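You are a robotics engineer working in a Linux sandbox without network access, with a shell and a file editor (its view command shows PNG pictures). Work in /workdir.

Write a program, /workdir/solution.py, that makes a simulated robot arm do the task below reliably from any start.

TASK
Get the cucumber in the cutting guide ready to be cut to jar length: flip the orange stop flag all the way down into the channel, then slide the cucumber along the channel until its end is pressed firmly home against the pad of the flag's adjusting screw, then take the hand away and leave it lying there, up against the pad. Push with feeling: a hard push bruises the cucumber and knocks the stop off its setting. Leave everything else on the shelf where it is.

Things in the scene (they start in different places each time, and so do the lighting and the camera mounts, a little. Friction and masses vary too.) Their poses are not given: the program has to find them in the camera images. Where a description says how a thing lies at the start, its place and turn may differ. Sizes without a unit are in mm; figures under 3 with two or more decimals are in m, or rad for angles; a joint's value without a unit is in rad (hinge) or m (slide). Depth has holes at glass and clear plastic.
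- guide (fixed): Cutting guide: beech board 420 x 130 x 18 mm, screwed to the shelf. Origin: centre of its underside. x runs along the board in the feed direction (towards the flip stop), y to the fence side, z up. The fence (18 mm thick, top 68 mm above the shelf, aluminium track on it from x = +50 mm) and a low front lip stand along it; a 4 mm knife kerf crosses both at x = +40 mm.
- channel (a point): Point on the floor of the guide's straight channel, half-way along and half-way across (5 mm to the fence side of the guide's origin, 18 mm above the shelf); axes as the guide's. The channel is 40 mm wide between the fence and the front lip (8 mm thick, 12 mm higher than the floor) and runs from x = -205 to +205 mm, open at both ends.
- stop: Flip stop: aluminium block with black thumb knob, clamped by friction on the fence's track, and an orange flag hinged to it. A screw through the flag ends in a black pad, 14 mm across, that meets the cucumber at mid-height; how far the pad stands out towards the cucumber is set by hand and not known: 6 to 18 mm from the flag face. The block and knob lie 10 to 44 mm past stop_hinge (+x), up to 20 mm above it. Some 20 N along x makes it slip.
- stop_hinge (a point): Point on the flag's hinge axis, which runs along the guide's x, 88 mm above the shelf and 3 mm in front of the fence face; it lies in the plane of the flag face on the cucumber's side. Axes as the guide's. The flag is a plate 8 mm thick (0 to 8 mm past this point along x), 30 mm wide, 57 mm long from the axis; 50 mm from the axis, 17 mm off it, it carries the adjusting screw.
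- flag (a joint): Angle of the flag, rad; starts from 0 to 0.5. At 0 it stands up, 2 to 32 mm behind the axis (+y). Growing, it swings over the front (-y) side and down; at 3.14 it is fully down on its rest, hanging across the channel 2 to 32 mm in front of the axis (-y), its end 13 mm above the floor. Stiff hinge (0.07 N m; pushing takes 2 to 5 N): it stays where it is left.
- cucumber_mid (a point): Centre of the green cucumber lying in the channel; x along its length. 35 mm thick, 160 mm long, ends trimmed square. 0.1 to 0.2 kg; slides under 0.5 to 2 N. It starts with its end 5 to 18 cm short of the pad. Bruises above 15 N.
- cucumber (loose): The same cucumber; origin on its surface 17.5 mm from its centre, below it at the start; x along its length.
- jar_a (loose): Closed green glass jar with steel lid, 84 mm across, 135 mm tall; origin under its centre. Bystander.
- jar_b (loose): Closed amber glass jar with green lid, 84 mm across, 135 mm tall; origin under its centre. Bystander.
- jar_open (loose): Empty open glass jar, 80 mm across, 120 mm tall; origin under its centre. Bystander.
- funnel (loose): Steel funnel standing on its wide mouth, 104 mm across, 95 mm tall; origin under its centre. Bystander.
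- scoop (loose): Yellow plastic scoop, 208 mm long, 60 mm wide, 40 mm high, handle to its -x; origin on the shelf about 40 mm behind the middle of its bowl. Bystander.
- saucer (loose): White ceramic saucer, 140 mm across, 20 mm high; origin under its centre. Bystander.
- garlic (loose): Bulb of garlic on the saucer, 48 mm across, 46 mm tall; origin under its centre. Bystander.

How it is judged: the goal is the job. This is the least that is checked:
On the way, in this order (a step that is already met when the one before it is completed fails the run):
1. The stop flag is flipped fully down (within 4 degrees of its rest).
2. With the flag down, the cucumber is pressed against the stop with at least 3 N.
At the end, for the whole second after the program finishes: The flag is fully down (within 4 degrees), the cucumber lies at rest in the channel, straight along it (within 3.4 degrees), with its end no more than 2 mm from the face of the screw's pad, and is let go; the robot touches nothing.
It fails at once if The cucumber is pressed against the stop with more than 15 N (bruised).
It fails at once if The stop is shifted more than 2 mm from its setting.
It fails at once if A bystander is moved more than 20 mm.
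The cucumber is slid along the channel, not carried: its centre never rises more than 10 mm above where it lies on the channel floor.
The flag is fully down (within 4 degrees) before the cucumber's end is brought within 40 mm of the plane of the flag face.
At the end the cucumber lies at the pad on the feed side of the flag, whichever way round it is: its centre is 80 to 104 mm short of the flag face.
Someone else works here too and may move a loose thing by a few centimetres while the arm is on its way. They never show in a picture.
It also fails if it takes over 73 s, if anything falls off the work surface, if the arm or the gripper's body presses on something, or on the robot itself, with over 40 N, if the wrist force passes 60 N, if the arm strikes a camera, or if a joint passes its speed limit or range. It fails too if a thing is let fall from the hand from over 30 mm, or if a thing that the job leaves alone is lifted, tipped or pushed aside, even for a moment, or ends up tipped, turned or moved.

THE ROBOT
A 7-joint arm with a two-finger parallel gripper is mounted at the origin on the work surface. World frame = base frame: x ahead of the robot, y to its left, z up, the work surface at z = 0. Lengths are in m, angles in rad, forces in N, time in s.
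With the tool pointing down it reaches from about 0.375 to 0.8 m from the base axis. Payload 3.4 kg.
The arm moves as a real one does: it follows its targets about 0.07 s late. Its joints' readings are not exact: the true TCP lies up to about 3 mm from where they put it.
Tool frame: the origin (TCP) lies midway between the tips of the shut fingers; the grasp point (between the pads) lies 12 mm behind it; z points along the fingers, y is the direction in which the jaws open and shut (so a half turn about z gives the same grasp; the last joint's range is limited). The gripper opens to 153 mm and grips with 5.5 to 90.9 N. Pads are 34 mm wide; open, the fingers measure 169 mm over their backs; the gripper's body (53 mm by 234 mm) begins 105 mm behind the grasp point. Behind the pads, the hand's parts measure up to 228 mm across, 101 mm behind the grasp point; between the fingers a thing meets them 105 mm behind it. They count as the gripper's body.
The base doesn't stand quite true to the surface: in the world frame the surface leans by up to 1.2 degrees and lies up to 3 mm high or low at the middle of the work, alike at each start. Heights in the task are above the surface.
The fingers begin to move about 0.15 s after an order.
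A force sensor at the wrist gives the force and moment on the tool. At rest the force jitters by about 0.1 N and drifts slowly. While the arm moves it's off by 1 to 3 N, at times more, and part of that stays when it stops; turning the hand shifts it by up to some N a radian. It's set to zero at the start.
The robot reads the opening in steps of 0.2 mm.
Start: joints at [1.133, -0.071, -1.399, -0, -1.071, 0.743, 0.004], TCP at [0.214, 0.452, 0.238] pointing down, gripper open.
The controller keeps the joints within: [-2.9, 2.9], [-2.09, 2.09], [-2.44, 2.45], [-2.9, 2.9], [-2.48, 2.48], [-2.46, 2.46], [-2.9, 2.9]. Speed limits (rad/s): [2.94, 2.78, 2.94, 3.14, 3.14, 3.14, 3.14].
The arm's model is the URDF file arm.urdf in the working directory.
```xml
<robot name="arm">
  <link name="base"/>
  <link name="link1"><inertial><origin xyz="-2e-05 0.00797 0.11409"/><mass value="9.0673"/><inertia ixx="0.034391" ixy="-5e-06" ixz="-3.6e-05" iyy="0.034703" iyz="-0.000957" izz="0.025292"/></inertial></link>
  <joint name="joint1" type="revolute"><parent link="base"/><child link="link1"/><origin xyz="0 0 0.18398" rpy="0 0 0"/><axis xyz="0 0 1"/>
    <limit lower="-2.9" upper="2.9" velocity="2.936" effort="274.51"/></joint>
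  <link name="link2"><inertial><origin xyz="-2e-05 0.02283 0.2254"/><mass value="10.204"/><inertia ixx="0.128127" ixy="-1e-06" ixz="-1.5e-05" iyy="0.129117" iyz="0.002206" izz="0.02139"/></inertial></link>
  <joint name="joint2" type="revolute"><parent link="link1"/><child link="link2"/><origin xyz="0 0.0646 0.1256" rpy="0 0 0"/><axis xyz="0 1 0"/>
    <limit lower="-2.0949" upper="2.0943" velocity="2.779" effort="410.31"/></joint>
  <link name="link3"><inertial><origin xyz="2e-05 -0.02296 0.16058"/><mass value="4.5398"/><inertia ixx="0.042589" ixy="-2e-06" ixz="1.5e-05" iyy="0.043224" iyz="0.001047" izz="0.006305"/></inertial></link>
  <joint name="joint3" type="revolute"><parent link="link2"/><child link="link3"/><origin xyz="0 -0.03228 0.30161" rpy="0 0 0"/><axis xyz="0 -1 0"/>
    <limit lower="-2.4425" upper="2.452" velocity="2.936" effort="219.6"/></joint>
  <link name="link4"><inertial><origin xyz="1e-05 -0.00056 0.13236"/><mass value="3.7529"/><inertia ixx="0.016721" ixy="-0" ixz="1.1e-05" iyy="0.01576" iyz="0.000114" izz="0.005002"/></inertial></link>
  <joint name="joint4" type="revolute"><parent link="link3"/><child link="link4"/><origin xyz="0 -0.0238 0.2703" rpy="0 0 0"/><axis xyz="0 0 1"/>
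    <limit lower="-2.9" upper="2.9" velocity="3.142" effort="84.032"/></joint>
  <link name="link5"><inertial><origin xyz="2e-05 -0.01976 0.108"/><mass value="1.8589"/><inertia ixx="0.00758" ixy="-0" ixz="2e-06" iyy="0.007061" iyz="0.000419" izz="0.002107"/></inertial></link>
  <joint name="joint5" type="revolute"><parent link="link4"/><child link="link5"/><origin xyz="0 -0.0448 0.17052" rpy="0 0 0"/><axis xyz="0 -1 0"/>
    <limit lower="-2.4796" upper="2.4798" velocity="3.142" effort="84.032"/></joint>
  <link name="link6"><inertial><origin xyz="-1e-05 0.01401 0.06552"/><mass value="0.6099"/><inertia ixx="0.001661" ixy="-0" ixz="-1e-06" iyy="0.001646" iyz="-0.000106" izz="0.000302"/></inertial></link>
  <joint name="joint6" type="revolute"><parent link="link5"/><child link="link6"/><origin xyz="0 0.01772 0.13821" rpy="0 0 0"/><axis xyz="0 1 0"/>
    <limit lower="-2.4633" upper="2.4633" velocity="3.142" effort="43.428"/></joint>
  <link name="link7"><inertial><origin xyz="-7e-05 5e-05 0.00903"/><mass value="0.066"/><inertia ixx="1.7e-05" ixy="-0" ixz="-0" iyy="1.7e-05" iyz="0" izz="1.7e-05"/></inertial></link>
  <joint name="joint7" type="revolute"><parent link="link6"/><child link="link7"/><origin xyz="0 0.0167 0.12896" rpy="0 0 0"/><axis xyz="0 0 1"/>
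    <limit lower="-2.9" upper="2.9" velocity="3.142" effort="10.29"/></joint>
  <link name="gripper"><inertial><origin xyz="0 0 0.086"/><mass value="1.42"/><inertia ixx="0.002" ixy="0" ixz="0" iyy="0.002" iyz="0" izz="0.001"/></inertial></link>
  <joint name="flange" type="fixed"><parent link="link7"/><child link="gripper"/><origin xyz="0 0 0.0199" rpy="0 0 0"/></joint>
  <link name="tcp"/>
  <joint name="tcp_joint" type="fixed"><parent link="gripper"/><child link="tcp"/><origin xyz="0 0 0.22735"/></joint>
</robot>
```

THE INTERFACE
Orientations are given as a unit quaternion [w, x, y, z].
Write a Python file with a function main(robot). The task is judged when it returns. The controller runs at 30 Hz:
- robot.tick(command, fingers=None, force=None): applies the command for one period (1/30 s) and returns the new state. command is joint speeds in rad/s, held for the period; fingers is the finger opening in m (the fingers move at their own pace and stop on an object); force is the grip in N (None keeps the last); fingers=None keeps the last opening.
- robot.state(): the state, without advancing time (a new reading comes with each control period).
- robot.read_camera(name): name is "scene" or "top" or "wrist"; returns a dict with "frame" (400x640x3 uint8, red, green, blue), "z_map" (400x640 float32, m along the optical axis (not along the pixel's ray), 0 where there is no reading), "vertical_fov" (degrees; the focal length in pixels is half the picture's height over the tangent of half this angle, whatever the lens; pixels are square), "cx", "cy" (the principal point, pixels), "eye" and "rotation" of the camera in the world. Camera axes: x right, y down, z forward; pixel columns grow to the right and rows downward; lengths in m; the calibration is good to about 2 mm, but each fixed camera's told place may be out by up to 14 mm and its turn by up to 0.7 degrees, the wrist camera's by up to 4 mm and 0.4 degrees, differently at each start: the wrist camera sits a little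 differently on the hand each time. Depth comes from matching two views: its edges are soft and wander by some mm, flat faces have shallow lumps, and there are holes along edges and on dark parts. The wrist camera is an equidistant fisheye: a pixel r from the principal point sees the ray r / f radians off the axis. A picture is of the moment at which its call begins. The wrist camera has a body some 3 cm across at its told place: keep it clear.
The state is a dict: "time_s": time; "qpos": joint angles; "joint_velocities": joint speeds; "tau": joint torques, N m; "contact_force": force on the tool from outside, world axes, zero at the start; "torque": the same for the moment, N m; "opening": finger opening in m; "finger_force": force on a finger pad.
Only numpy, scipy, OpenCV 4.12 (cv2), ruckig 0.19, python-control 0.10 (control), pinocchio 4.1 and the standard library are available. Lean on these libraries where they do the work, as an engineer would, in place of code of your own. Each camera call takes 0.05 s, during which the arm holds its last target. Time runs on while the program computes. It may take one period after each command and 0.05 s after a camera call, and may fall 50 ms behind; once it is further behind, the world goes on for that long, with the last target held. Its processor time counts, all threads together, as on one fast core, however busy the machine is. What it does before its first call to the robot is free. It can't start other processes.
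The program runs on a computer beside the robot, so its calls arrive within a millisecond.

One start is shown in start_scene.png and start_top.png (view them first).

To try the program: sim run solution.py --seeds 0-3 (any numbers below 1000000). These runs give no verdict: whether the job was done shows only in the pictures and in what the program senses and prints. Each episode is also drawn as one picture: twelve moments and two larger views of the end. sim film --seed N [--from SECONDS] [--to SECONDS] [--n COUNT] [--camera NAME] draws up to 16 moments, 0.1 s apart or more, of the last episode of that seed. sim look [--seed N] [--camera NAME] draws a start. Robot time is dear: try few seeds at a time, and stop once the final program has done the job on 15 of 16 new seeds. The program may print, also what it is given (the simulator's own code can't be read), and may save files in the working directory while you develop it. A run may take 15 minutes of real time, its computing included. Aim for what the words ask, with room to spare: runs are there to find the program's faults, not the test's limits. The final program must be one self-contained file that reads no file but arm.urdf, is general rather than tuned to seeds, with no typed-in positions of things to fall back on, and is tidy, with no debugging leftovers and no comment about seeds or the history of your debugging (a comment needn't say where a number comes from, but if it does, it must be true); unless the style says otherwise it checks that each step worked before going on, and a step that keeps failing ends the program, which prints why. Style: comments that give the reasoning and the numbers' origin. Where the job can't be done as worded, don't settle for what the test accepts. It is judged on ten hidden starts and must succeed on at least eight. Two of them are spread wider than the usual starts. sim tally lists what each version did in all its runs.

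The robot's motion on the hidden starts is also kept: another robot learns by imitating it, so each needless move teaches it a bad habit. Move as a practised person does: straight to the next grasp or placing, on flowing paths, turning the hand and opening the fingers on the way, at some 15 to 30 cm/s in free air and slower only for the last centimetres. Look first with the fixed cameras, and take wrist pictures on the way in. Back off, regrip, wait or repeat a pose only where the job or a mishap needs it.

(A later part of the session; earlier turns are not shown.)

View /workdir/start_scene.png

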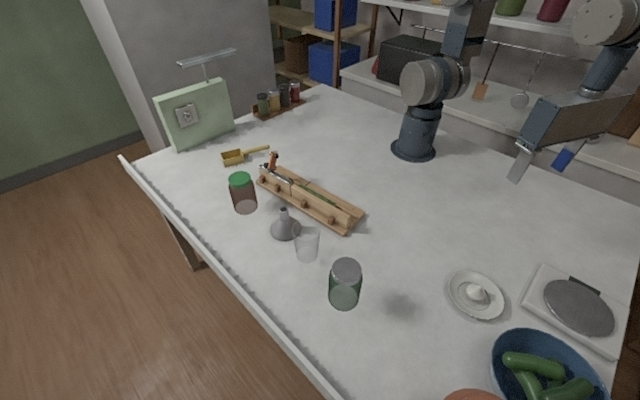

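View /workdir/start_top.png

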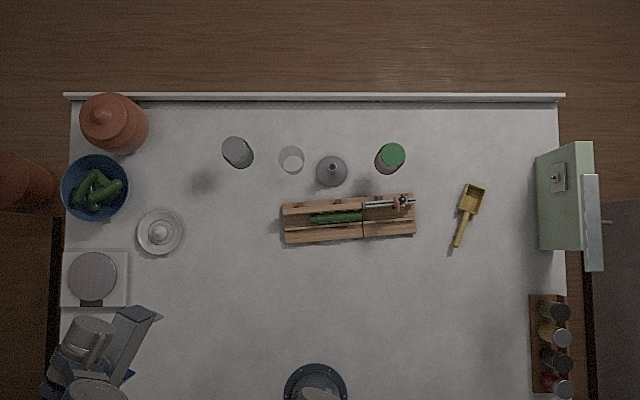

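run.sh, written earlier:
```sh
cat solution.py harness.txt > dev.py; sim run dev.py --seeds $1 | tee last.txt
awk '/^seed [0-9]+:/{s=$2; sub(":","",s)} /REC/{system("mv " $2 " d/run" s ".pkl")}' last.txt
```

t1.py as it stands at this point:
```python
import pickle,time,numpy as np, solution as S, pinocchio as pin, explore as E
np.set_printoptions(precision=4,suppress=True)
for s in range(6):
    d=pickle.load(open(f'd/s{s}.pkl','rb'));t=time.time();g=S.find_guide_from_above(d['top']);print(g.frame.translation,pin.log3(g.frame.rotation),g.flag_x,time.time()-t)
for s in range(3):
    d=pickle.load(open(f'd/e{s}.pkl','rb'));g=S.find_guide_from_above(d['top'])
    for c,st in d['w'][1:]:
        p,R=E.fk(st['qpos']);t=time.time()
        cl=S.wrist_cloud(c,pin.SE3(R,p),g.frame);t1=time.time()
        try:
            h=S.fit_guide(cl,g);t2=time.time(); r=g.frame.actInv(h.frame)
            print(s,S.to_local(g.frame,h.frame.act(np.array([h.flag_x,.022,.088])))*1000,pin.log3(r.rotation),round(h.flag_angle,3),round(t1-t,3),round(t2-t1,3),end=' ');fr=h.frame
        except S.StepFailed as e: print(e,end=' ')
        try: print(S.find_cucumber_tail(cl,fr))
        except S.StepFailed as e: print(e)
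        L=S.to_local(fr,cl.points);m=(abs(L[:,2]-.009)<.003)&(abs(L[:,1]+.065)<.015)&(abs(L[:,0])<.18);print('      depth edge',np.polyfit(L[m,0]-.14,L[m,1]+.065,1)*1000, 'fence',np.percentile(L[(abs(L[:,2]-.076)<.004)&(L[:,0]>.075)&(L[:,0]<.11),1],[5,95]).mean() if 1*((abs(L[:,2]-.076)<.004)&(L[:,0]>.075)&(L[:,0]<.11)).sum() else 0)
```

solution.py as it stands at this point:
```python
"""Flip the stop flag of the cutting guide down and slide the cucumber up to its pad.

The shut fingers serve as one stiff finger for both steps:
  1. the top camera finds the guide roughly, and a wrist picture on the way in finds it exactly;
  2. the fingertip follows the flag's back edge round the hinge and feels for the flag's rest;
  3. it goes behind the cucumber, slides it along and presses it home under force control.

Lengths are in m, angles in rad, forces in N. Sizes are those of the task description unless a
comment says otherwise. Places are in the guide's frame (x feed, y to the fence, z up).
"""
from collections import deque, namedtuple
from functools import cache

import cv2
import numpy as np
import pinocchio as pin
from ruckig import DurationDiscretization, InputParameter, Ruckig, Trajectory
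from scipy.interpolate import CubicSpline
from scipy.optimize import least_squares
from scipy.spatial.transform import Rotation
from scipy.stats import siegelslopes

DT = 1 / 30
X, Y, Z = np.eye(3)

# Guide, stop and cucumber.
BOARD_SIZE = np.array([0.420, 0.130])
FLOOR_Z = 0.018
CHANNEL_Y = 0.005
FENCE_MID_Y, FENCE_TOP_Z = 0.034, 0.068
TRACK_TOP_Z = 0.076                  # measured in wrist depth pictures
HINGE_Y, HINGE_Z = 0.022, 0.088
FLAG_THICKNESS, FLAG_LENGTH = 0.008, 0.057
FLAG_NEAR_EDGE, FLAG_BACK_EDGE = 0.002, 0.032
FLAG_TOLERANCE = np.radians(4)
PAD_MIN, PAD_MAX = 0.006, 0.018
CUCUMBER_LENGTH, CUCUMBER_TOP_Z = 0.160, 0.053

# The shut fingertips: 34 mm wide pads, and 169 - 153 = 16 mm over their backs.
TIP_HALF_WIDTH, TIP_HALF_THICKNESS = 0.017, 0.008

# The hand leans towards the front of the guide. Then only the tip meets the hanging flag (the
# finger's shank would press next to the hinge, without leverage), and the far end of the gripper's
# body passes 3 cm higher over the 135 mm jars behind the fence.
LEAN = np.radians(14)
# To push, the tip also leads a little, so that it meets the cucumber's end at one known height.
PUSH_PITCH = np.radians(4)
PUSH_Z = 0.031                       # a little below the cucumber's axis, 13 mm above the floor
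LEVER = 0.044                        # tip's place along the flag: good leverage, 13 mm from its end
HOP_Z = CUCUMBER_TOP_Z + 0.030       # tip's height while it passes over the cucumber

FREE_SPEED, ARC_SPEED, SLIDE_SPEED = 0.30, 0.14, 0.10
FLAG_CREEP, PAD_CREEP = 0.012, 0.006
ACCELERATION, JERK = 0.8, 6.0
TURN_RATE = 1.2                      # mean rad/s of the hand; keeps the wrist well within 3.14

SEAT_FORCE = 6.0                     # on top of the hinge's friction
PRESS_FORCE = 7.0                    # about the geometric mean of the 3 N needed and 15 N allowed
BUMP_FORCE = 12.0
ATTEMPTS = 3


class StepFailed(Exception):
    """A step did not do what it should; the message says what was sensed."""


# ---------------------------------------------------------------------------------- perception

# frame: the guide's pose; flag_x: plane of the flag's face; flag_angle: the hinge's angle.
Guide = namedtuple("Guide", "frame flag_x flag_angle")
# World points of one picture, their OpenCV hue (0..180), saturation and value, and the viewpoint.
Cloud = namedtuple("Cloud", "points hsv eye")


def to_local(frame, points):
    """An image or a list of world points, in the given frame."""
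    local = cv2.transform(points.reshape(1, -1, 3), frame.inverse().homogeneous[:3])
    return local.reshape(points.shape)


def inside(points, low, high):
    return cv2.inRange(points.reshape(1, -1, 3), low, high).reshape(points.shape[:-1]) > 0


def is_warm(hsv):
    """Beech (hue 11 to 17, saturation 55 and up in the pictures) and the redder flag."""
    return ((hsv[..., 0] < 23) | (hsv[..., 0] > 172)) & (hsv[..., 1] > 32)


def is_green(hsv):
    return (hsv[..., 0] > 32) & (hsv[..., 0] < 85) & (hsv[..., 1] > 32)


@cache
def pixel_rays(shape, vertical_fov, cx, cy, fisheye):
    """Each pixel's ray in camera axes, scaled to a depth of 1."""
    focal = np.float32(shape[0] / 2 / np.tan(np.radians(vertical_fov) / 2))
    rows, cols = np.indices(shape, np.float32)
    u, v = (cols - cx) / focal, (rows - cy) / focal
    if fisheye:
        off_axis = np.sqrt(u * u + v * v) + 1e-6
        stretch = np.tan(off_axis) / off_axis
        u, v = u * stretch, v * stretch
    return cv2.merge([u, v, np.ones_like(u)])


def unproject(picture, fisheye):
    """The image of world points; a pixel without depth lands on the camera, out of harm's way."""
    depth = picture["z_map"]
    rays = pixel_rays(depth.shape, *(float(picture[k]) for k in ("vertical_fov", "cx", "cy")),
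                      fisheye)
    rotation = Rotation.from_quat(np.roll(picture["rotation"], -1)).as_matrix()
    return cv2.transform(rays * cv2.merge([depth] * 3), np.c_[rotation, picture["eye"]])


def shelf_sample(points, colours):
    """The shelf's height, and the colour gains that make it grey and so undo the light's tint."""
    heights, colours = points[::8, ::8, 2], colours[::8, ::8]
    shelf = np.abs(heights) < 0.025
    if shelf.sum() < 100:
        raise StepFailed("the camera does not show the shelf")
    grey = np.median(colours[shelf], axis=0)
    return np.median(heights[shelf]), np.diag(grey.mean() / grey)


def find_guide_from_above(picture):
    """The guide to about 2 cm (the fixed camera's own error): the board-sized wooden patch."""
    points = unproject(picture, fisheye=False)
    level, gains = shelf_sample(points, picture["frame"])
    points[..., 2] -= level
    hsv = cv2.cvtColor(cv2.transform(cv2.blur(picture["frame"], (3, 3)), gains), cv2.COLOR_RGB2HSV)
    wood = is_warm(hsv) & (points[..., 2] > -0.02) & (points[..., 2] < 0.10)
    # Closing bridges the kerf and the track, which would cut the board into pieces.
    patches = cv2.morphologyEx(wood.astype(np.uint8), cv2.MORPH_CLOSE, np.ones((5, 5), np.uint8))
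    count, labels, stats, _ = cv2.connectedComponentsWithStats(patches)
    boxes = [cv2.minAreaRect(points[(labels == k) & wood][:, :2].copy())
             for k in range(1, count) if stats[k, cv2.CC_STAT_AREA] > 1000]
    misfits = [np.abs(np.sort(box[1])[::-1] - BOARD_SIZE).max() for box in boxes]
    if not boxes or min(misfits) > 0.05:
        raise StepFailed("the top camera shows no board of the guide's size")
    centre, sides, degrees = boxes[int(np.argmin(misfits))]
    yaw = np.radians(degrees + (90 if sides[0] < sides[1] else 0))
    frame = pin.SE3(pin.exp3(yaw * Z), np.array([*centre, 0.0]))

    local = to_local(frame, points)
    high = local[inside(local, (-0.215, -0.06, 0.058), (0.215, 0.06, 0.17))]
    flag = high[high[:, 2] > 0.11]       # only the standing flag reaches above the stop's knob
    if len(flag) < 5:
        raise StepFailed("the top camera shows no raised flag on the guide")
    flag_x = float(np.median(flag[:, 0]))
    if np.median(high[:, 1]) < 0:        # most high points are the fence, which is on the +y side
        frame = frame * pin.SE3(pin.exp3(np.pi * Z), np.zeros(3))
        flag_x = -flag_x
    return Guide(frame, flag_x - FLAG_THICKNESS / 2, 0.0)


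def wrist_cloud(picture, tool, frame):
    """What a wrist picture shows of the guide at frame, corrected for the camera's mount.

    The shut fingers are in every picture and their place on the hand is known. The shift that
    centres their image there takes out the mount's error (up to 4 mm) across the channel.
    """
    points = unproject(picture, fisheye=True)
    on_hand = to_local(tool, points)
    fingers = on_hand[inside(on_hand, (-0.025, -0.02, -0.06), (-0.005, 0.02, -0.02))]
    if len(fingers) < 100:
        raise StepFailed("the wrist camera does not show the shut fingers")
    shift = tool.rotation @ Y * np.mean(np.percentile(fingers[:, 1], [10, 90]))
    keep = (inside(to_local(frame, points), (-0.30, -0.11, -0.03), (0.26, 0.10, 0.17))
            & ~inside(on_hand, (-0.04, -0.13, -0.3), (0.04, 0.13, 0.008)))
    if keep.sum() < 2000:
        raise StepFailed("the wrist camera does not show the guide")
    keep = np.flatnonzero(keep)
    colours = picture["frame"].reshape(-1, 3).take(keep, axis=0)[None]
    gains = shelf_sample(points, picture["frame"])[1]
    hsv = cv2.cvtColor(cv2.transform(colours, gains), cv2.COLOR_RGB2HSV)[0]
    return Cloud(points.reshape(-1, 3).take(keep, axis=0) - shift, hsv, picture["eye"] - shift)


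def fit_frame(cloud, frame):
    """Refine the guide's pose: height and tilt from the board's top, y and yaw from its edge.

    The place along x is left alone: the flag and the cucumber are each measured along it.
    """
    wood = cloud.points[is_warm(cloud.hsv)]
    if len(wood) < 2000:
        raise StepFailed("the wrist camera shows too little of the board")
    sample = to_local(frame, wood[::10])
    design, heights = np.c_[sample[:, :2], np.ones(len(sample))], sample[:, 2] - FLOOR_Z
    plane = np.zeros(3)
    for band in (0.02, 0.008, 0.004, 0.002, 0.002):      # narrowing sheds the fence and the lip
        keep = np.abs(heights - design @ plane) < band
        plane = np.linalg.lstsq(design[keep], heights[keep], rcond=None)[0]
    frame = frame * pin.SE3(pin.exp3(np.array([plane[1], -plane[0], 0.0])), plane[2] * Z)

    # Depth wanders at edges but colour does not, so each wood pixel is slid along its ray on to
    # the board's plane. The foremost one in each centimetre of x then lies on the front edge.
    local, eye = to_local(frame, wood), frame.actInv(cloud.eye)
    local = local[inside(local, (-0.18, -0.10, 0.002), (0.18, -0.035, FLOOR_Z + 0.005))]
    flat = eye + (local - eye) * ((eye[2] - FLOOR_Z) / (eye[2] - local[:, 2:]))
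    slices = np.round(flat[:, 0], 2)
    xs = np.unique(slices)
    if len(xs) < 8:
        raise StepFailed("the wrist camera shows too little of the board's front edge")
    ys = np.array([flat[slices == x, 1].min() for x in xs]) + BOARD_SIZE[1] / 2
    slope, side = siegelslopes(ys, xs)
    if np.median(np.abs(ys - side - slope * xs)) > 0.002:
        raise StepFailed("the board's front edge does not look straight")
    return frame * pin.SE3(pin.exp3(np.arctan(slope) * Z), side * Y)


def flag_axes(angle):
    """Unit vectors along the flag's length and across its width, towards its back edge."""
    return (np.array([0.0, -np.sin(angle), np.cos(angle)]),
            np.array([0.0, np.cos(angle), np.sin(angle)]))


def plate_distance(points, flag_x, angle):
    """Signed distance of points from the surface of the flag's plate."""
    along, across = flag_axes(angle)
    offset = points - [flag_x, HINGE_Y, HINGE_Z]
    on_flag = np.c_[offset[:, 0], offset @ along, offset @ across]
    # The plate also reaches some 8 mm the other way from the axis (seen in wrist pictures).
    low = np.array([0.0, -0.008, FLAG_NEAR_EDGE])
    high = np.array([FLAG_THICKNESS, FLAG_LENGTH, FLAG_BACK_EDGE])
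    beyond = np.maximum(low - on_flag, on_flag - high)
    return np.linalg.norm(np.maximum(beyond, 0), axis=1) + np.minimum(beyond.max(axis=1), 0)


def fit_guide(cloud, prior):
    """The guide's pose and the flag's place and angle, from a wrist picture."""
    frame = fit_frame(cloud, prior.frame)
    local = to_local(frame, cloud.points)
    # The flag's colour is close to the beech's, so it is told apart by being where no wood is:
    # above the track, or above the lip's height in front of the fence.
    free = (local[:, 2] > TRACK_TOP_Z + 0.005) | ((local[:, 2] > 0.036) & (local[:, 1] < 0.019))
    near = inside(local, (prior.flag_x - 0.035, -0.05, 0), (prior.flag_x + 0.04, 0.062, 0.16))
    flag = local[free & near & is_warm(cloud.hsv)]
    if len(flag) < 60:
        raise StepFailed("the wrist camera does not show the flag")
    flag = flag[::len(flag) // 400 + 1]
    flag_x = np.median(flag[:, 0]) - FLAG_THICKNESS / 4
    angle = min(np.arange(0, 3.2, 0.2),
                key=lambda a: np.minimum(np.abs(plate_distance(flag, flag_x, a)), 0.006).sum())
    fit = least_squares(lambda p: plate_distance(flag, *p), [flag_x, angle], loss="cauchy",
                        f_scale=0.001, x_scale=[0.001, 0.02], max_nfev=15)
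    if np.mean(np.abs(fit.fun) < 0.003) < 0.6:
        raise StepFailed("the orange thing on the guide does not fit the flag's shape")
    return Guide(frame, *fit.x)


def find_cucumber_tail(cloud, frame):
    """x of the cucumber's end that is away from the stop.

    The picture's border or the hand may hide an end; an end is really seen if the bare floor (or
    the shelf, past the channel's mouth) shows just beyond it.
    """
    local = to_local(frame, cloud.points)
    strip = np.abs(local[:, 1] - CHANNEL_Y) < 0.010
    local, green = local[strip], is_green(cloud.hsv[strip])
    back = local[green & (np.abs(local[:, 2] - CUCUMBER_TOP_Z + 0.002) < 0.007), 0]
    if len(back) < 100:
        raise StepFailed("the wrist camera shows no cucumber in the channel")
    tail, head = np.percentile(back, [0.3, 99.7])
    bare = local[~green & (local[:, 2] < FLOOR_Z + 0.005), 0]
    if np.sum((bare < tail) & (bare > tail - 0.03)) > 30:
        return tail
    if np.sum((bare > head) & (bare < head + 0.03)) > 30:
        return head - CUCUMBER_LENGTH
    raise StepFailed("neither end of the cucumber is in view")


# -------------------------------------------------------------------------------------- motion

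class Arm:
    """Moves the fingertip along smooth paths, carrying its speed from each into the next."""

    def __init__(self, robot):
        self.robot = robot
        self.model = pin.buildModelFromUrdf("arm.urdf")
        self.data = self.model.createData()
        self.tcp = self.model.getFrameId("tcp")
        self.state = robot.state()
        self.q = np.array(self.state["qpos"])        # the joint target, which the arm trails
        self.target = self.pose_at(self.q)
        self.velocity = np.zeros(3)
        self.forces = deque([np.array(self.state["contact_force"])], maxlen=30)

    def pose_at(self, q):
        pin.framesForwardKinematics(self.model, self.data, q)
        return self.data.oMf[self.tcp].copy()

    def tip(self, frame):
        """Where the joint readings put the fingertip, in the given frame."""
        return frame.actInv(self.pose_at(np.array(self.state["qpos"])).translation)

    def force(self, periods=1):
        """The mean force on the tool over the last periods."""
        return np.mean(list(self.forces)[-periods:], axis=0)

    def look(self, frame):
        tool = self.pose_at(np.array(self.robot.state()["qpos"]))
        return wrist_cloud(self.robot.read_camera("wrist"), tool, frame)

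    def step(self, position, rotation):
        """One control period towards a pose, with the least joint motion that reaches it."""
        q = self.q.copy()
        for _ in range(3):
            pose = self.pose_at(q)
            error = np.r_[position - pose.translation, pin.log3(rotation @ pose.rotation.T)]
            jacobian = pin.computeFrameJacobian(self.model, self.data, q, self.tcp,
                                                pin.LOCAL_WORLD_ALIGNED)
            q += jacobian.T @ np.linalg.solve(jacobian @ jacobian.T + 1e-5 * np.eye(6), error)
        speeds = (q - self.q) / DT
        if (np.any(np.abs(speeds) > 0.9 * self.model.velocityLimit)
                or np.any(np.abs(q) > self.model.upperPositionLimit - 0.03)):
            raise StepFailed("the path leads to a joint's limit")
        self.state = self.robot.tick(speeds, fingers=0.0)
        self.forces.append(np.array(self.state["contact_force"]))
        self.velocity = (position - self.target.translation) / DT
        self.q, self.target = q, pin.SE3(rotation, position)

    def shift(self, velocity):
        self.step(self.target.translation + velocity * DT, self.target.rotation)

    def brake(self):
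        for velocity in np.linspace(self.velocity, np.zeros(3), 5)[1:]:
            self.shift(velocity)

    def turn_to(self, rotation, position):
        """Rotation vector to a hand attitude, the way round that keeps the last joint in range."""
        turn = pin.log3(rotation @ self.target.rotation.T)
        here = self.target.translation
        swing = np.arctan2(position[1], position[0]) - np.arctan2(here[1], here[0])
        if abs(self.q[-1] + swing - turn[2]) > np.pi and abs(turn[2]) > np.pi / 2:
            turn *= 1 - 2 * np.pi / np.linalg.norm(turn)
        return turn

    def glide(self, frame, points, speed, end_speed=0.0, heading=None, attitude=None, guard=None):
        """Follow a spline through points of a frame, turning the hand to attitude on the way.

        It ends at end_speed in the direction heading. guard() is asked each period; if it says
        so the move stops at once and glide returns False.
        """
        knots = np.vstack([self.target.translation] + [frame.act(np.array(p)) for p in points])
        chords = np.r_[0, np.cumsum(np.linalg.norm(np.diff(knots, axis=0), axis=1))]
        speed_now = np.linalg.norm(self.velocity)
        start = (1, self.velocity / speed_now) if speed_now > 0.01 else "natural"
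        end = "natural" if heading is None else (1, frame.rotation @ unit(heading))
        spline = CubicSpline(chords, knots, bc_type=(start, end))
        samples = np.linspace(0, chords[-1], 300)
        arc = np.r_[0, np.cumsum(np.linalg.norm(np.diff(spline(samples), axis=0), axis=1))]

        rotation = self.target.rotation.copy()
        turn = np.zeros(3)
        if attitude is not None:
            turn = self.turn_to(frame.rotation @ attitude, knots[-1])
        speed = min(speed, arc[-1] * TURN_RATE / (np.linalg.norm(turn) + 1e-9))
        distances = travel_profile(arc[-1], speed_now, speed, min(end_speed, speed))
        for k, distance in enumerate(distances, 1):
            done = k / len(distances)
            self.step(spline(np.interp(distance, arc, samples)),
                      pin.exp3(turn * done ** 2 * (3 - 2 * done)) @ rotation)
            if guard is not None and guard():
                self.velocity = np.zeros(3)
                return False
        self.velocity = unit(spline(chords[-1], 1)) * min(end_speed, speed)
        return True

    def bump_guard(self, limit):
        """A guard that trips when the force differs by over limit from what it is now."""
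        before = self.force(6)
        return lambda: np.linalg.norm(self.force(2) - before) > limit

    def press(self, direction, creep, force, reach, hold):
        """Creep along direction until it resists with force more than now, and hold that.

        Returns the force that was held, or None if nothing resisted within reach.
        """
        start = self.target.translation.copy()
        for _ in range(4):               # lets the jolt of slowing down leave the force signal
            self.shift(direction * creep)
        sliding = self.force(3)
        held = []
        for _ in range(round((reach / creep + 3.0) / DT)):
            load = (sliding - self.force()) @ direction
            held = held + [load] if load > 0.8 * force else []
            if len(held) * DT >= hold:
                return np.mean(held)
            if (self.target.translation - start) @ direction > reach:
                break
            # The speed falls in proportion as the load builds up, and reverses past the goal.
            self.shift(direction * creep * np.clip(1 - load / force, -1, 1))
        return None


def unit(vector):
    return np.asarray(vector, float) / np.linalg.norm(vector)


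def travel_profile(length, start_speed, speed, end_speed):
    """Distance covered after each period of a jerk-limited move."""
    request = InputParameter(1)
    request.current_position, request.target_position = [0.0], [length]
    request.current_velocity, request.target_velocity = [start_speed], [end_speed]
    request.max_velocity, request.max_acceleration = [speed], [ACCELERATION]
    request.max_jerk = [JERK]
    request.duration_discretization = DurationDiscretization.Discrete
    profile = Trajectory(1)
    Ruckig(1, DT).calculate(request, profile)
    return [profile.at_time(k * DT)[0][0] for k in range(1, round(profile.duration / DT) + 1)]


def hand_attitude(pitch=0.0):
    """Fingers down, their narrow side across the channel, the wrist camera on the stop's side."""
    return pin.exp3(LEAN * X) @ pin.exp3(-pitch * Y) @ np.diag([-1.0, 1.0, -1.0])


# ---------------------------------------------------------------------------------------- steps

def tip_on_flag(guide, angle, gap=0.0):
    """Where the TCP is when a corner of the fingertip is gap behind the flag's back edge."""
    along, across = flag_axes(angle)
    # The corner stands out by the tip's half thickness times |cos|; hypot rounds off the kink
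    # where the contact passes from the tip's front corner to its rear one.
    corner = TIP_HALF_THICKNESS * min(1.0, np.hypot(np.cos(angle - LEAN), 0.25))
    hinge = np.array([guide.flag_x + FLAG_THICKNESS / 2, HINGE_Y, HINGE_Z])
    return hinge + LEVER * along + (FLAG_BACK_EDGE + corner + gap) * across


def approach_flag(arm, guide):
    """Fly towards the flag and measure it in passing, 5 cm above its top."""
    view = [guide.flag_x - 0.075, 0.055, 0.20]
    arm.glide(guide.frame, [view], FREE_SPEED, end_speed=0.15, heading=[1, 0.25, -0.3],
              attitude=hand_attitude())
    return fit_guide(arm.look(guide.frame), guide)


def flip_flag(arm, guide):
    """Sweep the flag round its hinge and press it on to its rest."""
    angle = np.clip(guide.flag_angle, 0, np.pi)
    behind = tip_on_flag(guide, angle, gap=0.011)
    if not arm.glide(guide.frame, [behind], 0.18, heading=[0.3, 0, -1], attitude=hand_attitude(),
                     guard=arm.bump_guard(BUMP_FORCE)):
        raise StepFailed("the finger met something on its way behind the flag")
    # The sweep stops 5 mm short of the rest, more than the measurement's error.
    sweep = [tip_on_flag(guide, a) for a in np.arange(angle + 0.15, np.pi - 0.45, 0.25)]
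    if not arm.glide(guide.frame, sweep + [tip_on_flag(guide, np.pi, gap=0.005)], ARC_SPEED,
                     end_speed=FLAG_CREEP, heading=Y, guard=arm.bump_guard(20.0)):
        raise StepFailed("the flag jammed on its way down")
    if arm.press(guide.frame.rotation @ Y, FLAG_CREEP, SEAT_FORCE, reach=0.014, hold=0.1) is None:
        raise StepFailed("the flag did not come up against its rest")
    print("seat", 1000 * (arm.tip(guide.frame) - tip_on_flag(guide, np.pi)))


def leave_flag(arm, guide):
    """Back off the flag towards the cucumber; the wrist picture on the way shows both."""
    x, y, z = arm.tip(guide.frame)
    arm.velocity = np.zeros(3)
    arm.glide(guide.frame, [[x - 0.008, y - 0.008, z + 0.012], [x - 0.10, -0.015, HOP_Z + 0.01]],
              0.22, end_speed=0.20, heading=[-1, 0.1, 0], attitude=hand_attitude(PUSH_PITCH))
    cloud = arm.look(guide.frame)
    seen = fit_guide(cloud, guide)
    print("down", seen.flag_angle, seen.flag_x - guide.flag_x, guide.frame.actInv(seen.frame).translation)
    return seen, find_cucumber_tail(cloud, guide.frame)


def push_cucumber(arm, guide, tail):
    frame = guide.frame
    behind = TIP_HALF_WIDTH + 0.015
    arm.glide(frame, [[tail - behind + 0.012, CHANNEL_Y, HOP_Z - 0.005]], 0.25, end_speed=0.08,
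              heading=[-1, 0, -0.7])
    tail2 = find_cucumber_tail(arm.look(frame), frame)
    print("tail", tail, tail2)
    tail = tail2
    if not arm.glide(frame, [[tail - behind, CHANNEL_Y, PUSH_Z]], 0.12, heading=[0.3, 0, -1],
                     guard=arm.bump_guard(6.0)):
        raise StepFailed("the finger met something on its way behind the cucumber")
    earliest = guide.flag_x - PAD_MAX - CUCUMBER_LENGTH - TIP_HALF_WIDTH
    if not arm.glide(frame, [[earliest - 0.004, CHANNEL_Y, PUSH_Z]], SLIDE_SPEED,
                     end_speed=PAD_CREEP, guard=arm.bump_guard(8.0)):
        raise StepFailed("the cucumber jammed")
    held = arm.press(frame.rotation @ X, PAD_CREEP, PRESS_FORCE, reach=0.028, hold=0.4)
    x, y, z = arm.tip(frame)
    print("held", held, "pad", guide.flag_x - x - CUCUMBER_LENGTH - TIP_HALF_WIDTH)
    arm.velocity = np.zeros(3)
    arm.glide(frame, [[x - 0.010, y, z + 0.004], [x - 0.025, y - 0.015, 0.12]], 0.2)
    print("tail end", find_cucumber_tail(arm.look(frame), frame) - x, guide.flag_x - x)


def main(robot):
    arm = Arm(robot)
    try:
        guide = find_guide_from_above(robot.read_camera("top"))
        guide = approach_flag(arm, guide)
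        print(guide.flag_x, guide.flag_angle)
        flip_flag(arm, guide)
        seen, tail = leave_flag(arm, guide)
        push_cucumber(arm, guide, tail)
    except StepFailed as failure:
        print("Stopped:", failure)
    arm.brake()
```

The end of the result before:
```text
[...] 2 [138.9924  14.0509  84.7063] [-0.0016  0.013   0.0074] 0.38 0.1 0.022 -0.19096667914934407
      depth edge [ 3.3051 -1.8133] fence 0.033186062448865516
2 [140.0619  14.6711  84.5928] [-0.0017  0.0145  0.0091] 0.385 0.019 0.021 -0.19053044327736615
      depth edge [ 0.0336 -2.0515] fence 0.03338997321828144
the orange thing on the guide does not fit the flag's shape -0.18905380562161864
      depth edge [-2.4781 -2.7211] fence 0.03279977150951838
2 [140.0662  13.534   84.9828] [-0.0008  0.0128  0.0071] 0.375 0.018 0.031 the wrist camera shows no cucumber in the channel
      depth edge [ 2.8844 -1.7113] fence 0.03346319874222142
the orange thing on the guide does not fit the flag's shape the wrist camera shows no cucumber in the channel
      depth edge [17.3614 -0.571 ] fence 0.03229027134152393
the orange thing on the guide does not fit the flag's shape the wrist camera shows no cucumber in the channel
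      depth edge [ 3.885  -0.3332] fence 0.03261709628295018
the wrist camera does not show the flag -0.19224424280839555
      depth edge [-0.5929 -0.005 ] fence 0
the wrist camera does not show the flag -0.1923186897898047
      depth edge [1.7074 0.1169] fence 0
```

```bash
cd /workdir; cat > ed3.py <<'E'
s=open('solution.py').read()
s=s.replace('''    flag = local[free & near & is_warm(cloud.hsv)]
''','''    warm = is_warm(cloud.hsv)
    hue = (cloud.hsv[:, 0].astype(int) + 10) % 180       # shifted so that red does not wrap round
    flag = local[free & near & warm & (hue < np.median(hue[warm]))]
''').replace('''close to the beech's, so it is told apart by being where no wood is:
    # above the track, or above the lip's height in front of the fence.''','''only a little redder than the beech's, so it must also be where no wood
    # is: above the track, or above the lip's height in front of the fence.''').replace("< 0.003) < 0.6","< 0.003) < 0.4")
open('solution.py','w').write(s)
E
python3 ed3.py; OMP_NUM_THREADS=1 python3 t1.py | grep -v "depth edge"; bash run.sh 0-1
```

```text
[ 0.4281 -0.0086  0.    ] [ 0.      0.     -1.8239] 0.14936886048316955 0.04302024841308594
[0.532  0.0183 0.    ] [ 0.     -0.     -1.3463] 0.13225134527683258 0.028289079666137695
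[ 0.4862 -0.1032  0.    ] [ 0.      0.     -1.7744] 0.14119383013248443 0.02845025062561035
[ 0.5437 -0.0864  0.    ] [ 0.     -0.     -1.5372] 0.12025149977207183 0.036118507385253906
[0.6061 0.0995 0.    ] [ 0.      0.     -1.7915] 0.14899610793590545 0.03012561798095703
[ 0.4959 -0.0079  0.    ] [ 0.      0.     -1.6939] 0.12028321689367294 0.031084537506103516
0 [147.6148  22.6555  86.1297] [0.0049 0.0164 0.0253] 0.458 0.022 0.025 -0.13425335340955843
0 [148.493   23.446   86.3065] [0.0067 0.0161 0.0239] 0.466 0.014 0.026 -0.13370902077023658
0 [148.1656  24.115   86.3486] [0.0061 0.0152 0.0246] 0.48 0.015 0.02 -0.13296871568824956
0 [148.6611  23.4784  86.4344] [0.0068 0.0151 0.0247] 0.482 0.015 0.019 -0.1323548685411811
0 [149.0246  22.9465  86.6068] [0.0087 0.0148 0.0242] 0.465 0.013 0.025 -0.13194242435290301
0 [147.9621  21.4538  87.9784] [0.0081 0.0166 0.018 ] 0.453 0.015 0.027 the wrist camera shows no cucumber in the channel
0 [147.6378  22.8573  87.0724] [0.0063 0.015  0.0244] 0.458 0.013 0.02 -0.1328645585228021
the wrist camera does not show the flag -0.12981005579441962
the wrist camera does not show the flag -0.13052079605106418
1 [146.9688  32.5541  87.6868] [0.0076 0.0154 0.013 ] 0.195 0.014 0.026 -0.1412434305955572
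1 [148.207   32.6464  87.9234] [0.0095 0.0151 0.013 ] 0.199 0.015 0.022 -0.14049028000972272
1 [148.7652  33.723   87.8912] [0.0081 0.014  0.014 ] 0.218 0.015 0.022 -0.1402225446297297
1 [149.2332  32.1216  87.9826] [0.0079 0.0144 0.0118] 0.221 0.012 0.017 -0.14007174627661237
1 [149.584  31.707  88.051] [0.0091 0.0147 0.0139] 0.228 0.015 0.028 -0.1381545745983883
1 [148.3667  29.7123  88.9904] [0.0099 0.0127 0.0045] 0.197 0.014 0.025 the wrist camera shows no cucumber in the channel
1 [148.085   31.497   88.2729] [0.0089 0.0139 0.0074] 0.201 0.015 0.023 -0.13969625301540223
the wrist camera does not show the flag -0.14234158575089922
the wrist camera does not show the flag -0.142188056832078
2 [138.6642  12.8141  84.7191] [-0.0008  0.0129  0.004 ] 0.372 0.015 0.028 -0.19042155487904183
2 [138.8857  14.0501  84.7076] [-0.0016  0.013   0.0074] 0.379 0.013 0.024 -0.19096667914934407
2 [140.0076  14.6706  84.5936] [-0.0017  0.0145  0.0091] 0.385 0.013 0.017 -0.19053044327736615
2 [140.2221  14.8006  84.8315] [-0.0011  0.0131  0.0102] 0.386 0.011 0.017 -0.18897997451573978
2 [140.0256  13.5337  84.9833] [-0.0008  0.0128  0.0071] 0.37 0.012 0.024 the wrist camera shows no cucumber in the channel
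2 [146.6381  12.195   85.5142] [0.0028 0.0109 0.0054] 0.399 0.015 0.03 the wrist camera shows no cucumber in the channel
2 [138.7034  14.3571  84.8195] [-0.0008  0.0134  0.0088] 0.382 0.017 0.03 the wrist camera shows no cucumber in the channel
the wrist camera does not show the flag -0.19227469791050877
the wrist camera does not show the flag -0.19234219931630295
seed 0: ran (8.42 s)
  peaks (forces smoothed over 0.04 s; joint_speed as a share of its limit): {'wrist_N': 13.36, 'joint_speed': 0.34}
  printed:
    0.1488074383793554 0.46713180939075666
    seat [-0.25657404 -1.26419109 -1.42306488]
    down 3.141220627067534 -0.0010172872791964216 [-5.77091920e-09 -2.37941954e-03  6.92348790e-04]
    Stopped: the wrist camera shows no cucumber in the channel
    REC d/r_481518.pkl
seed 1: ran (8.08 s)
  peaks (forces smoothed over 0.04 s; joint_speed as a share of its limit): {'wrist_N': 14.1, 'joint_speed': 0.29}
  printed:
    0.14975378534758665 0.2073726370575352
    seat [-1.20810971 -2.91782942 -1.55829955]
    down 3.1201104322952453 -0.0012545625420113948 [ 4.10950806e-10 -2.78017071e-03 -3.49134807e-05]
    Stopped: the wrist camera shows no cucumber in the channel
    REC d/r_454129.pkl
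seed 0 drawn, picture: /workdir/pics/film_11_0.png
seed 1 drawn, picture: /workdir/pics/film_11_1.png
2 run
```

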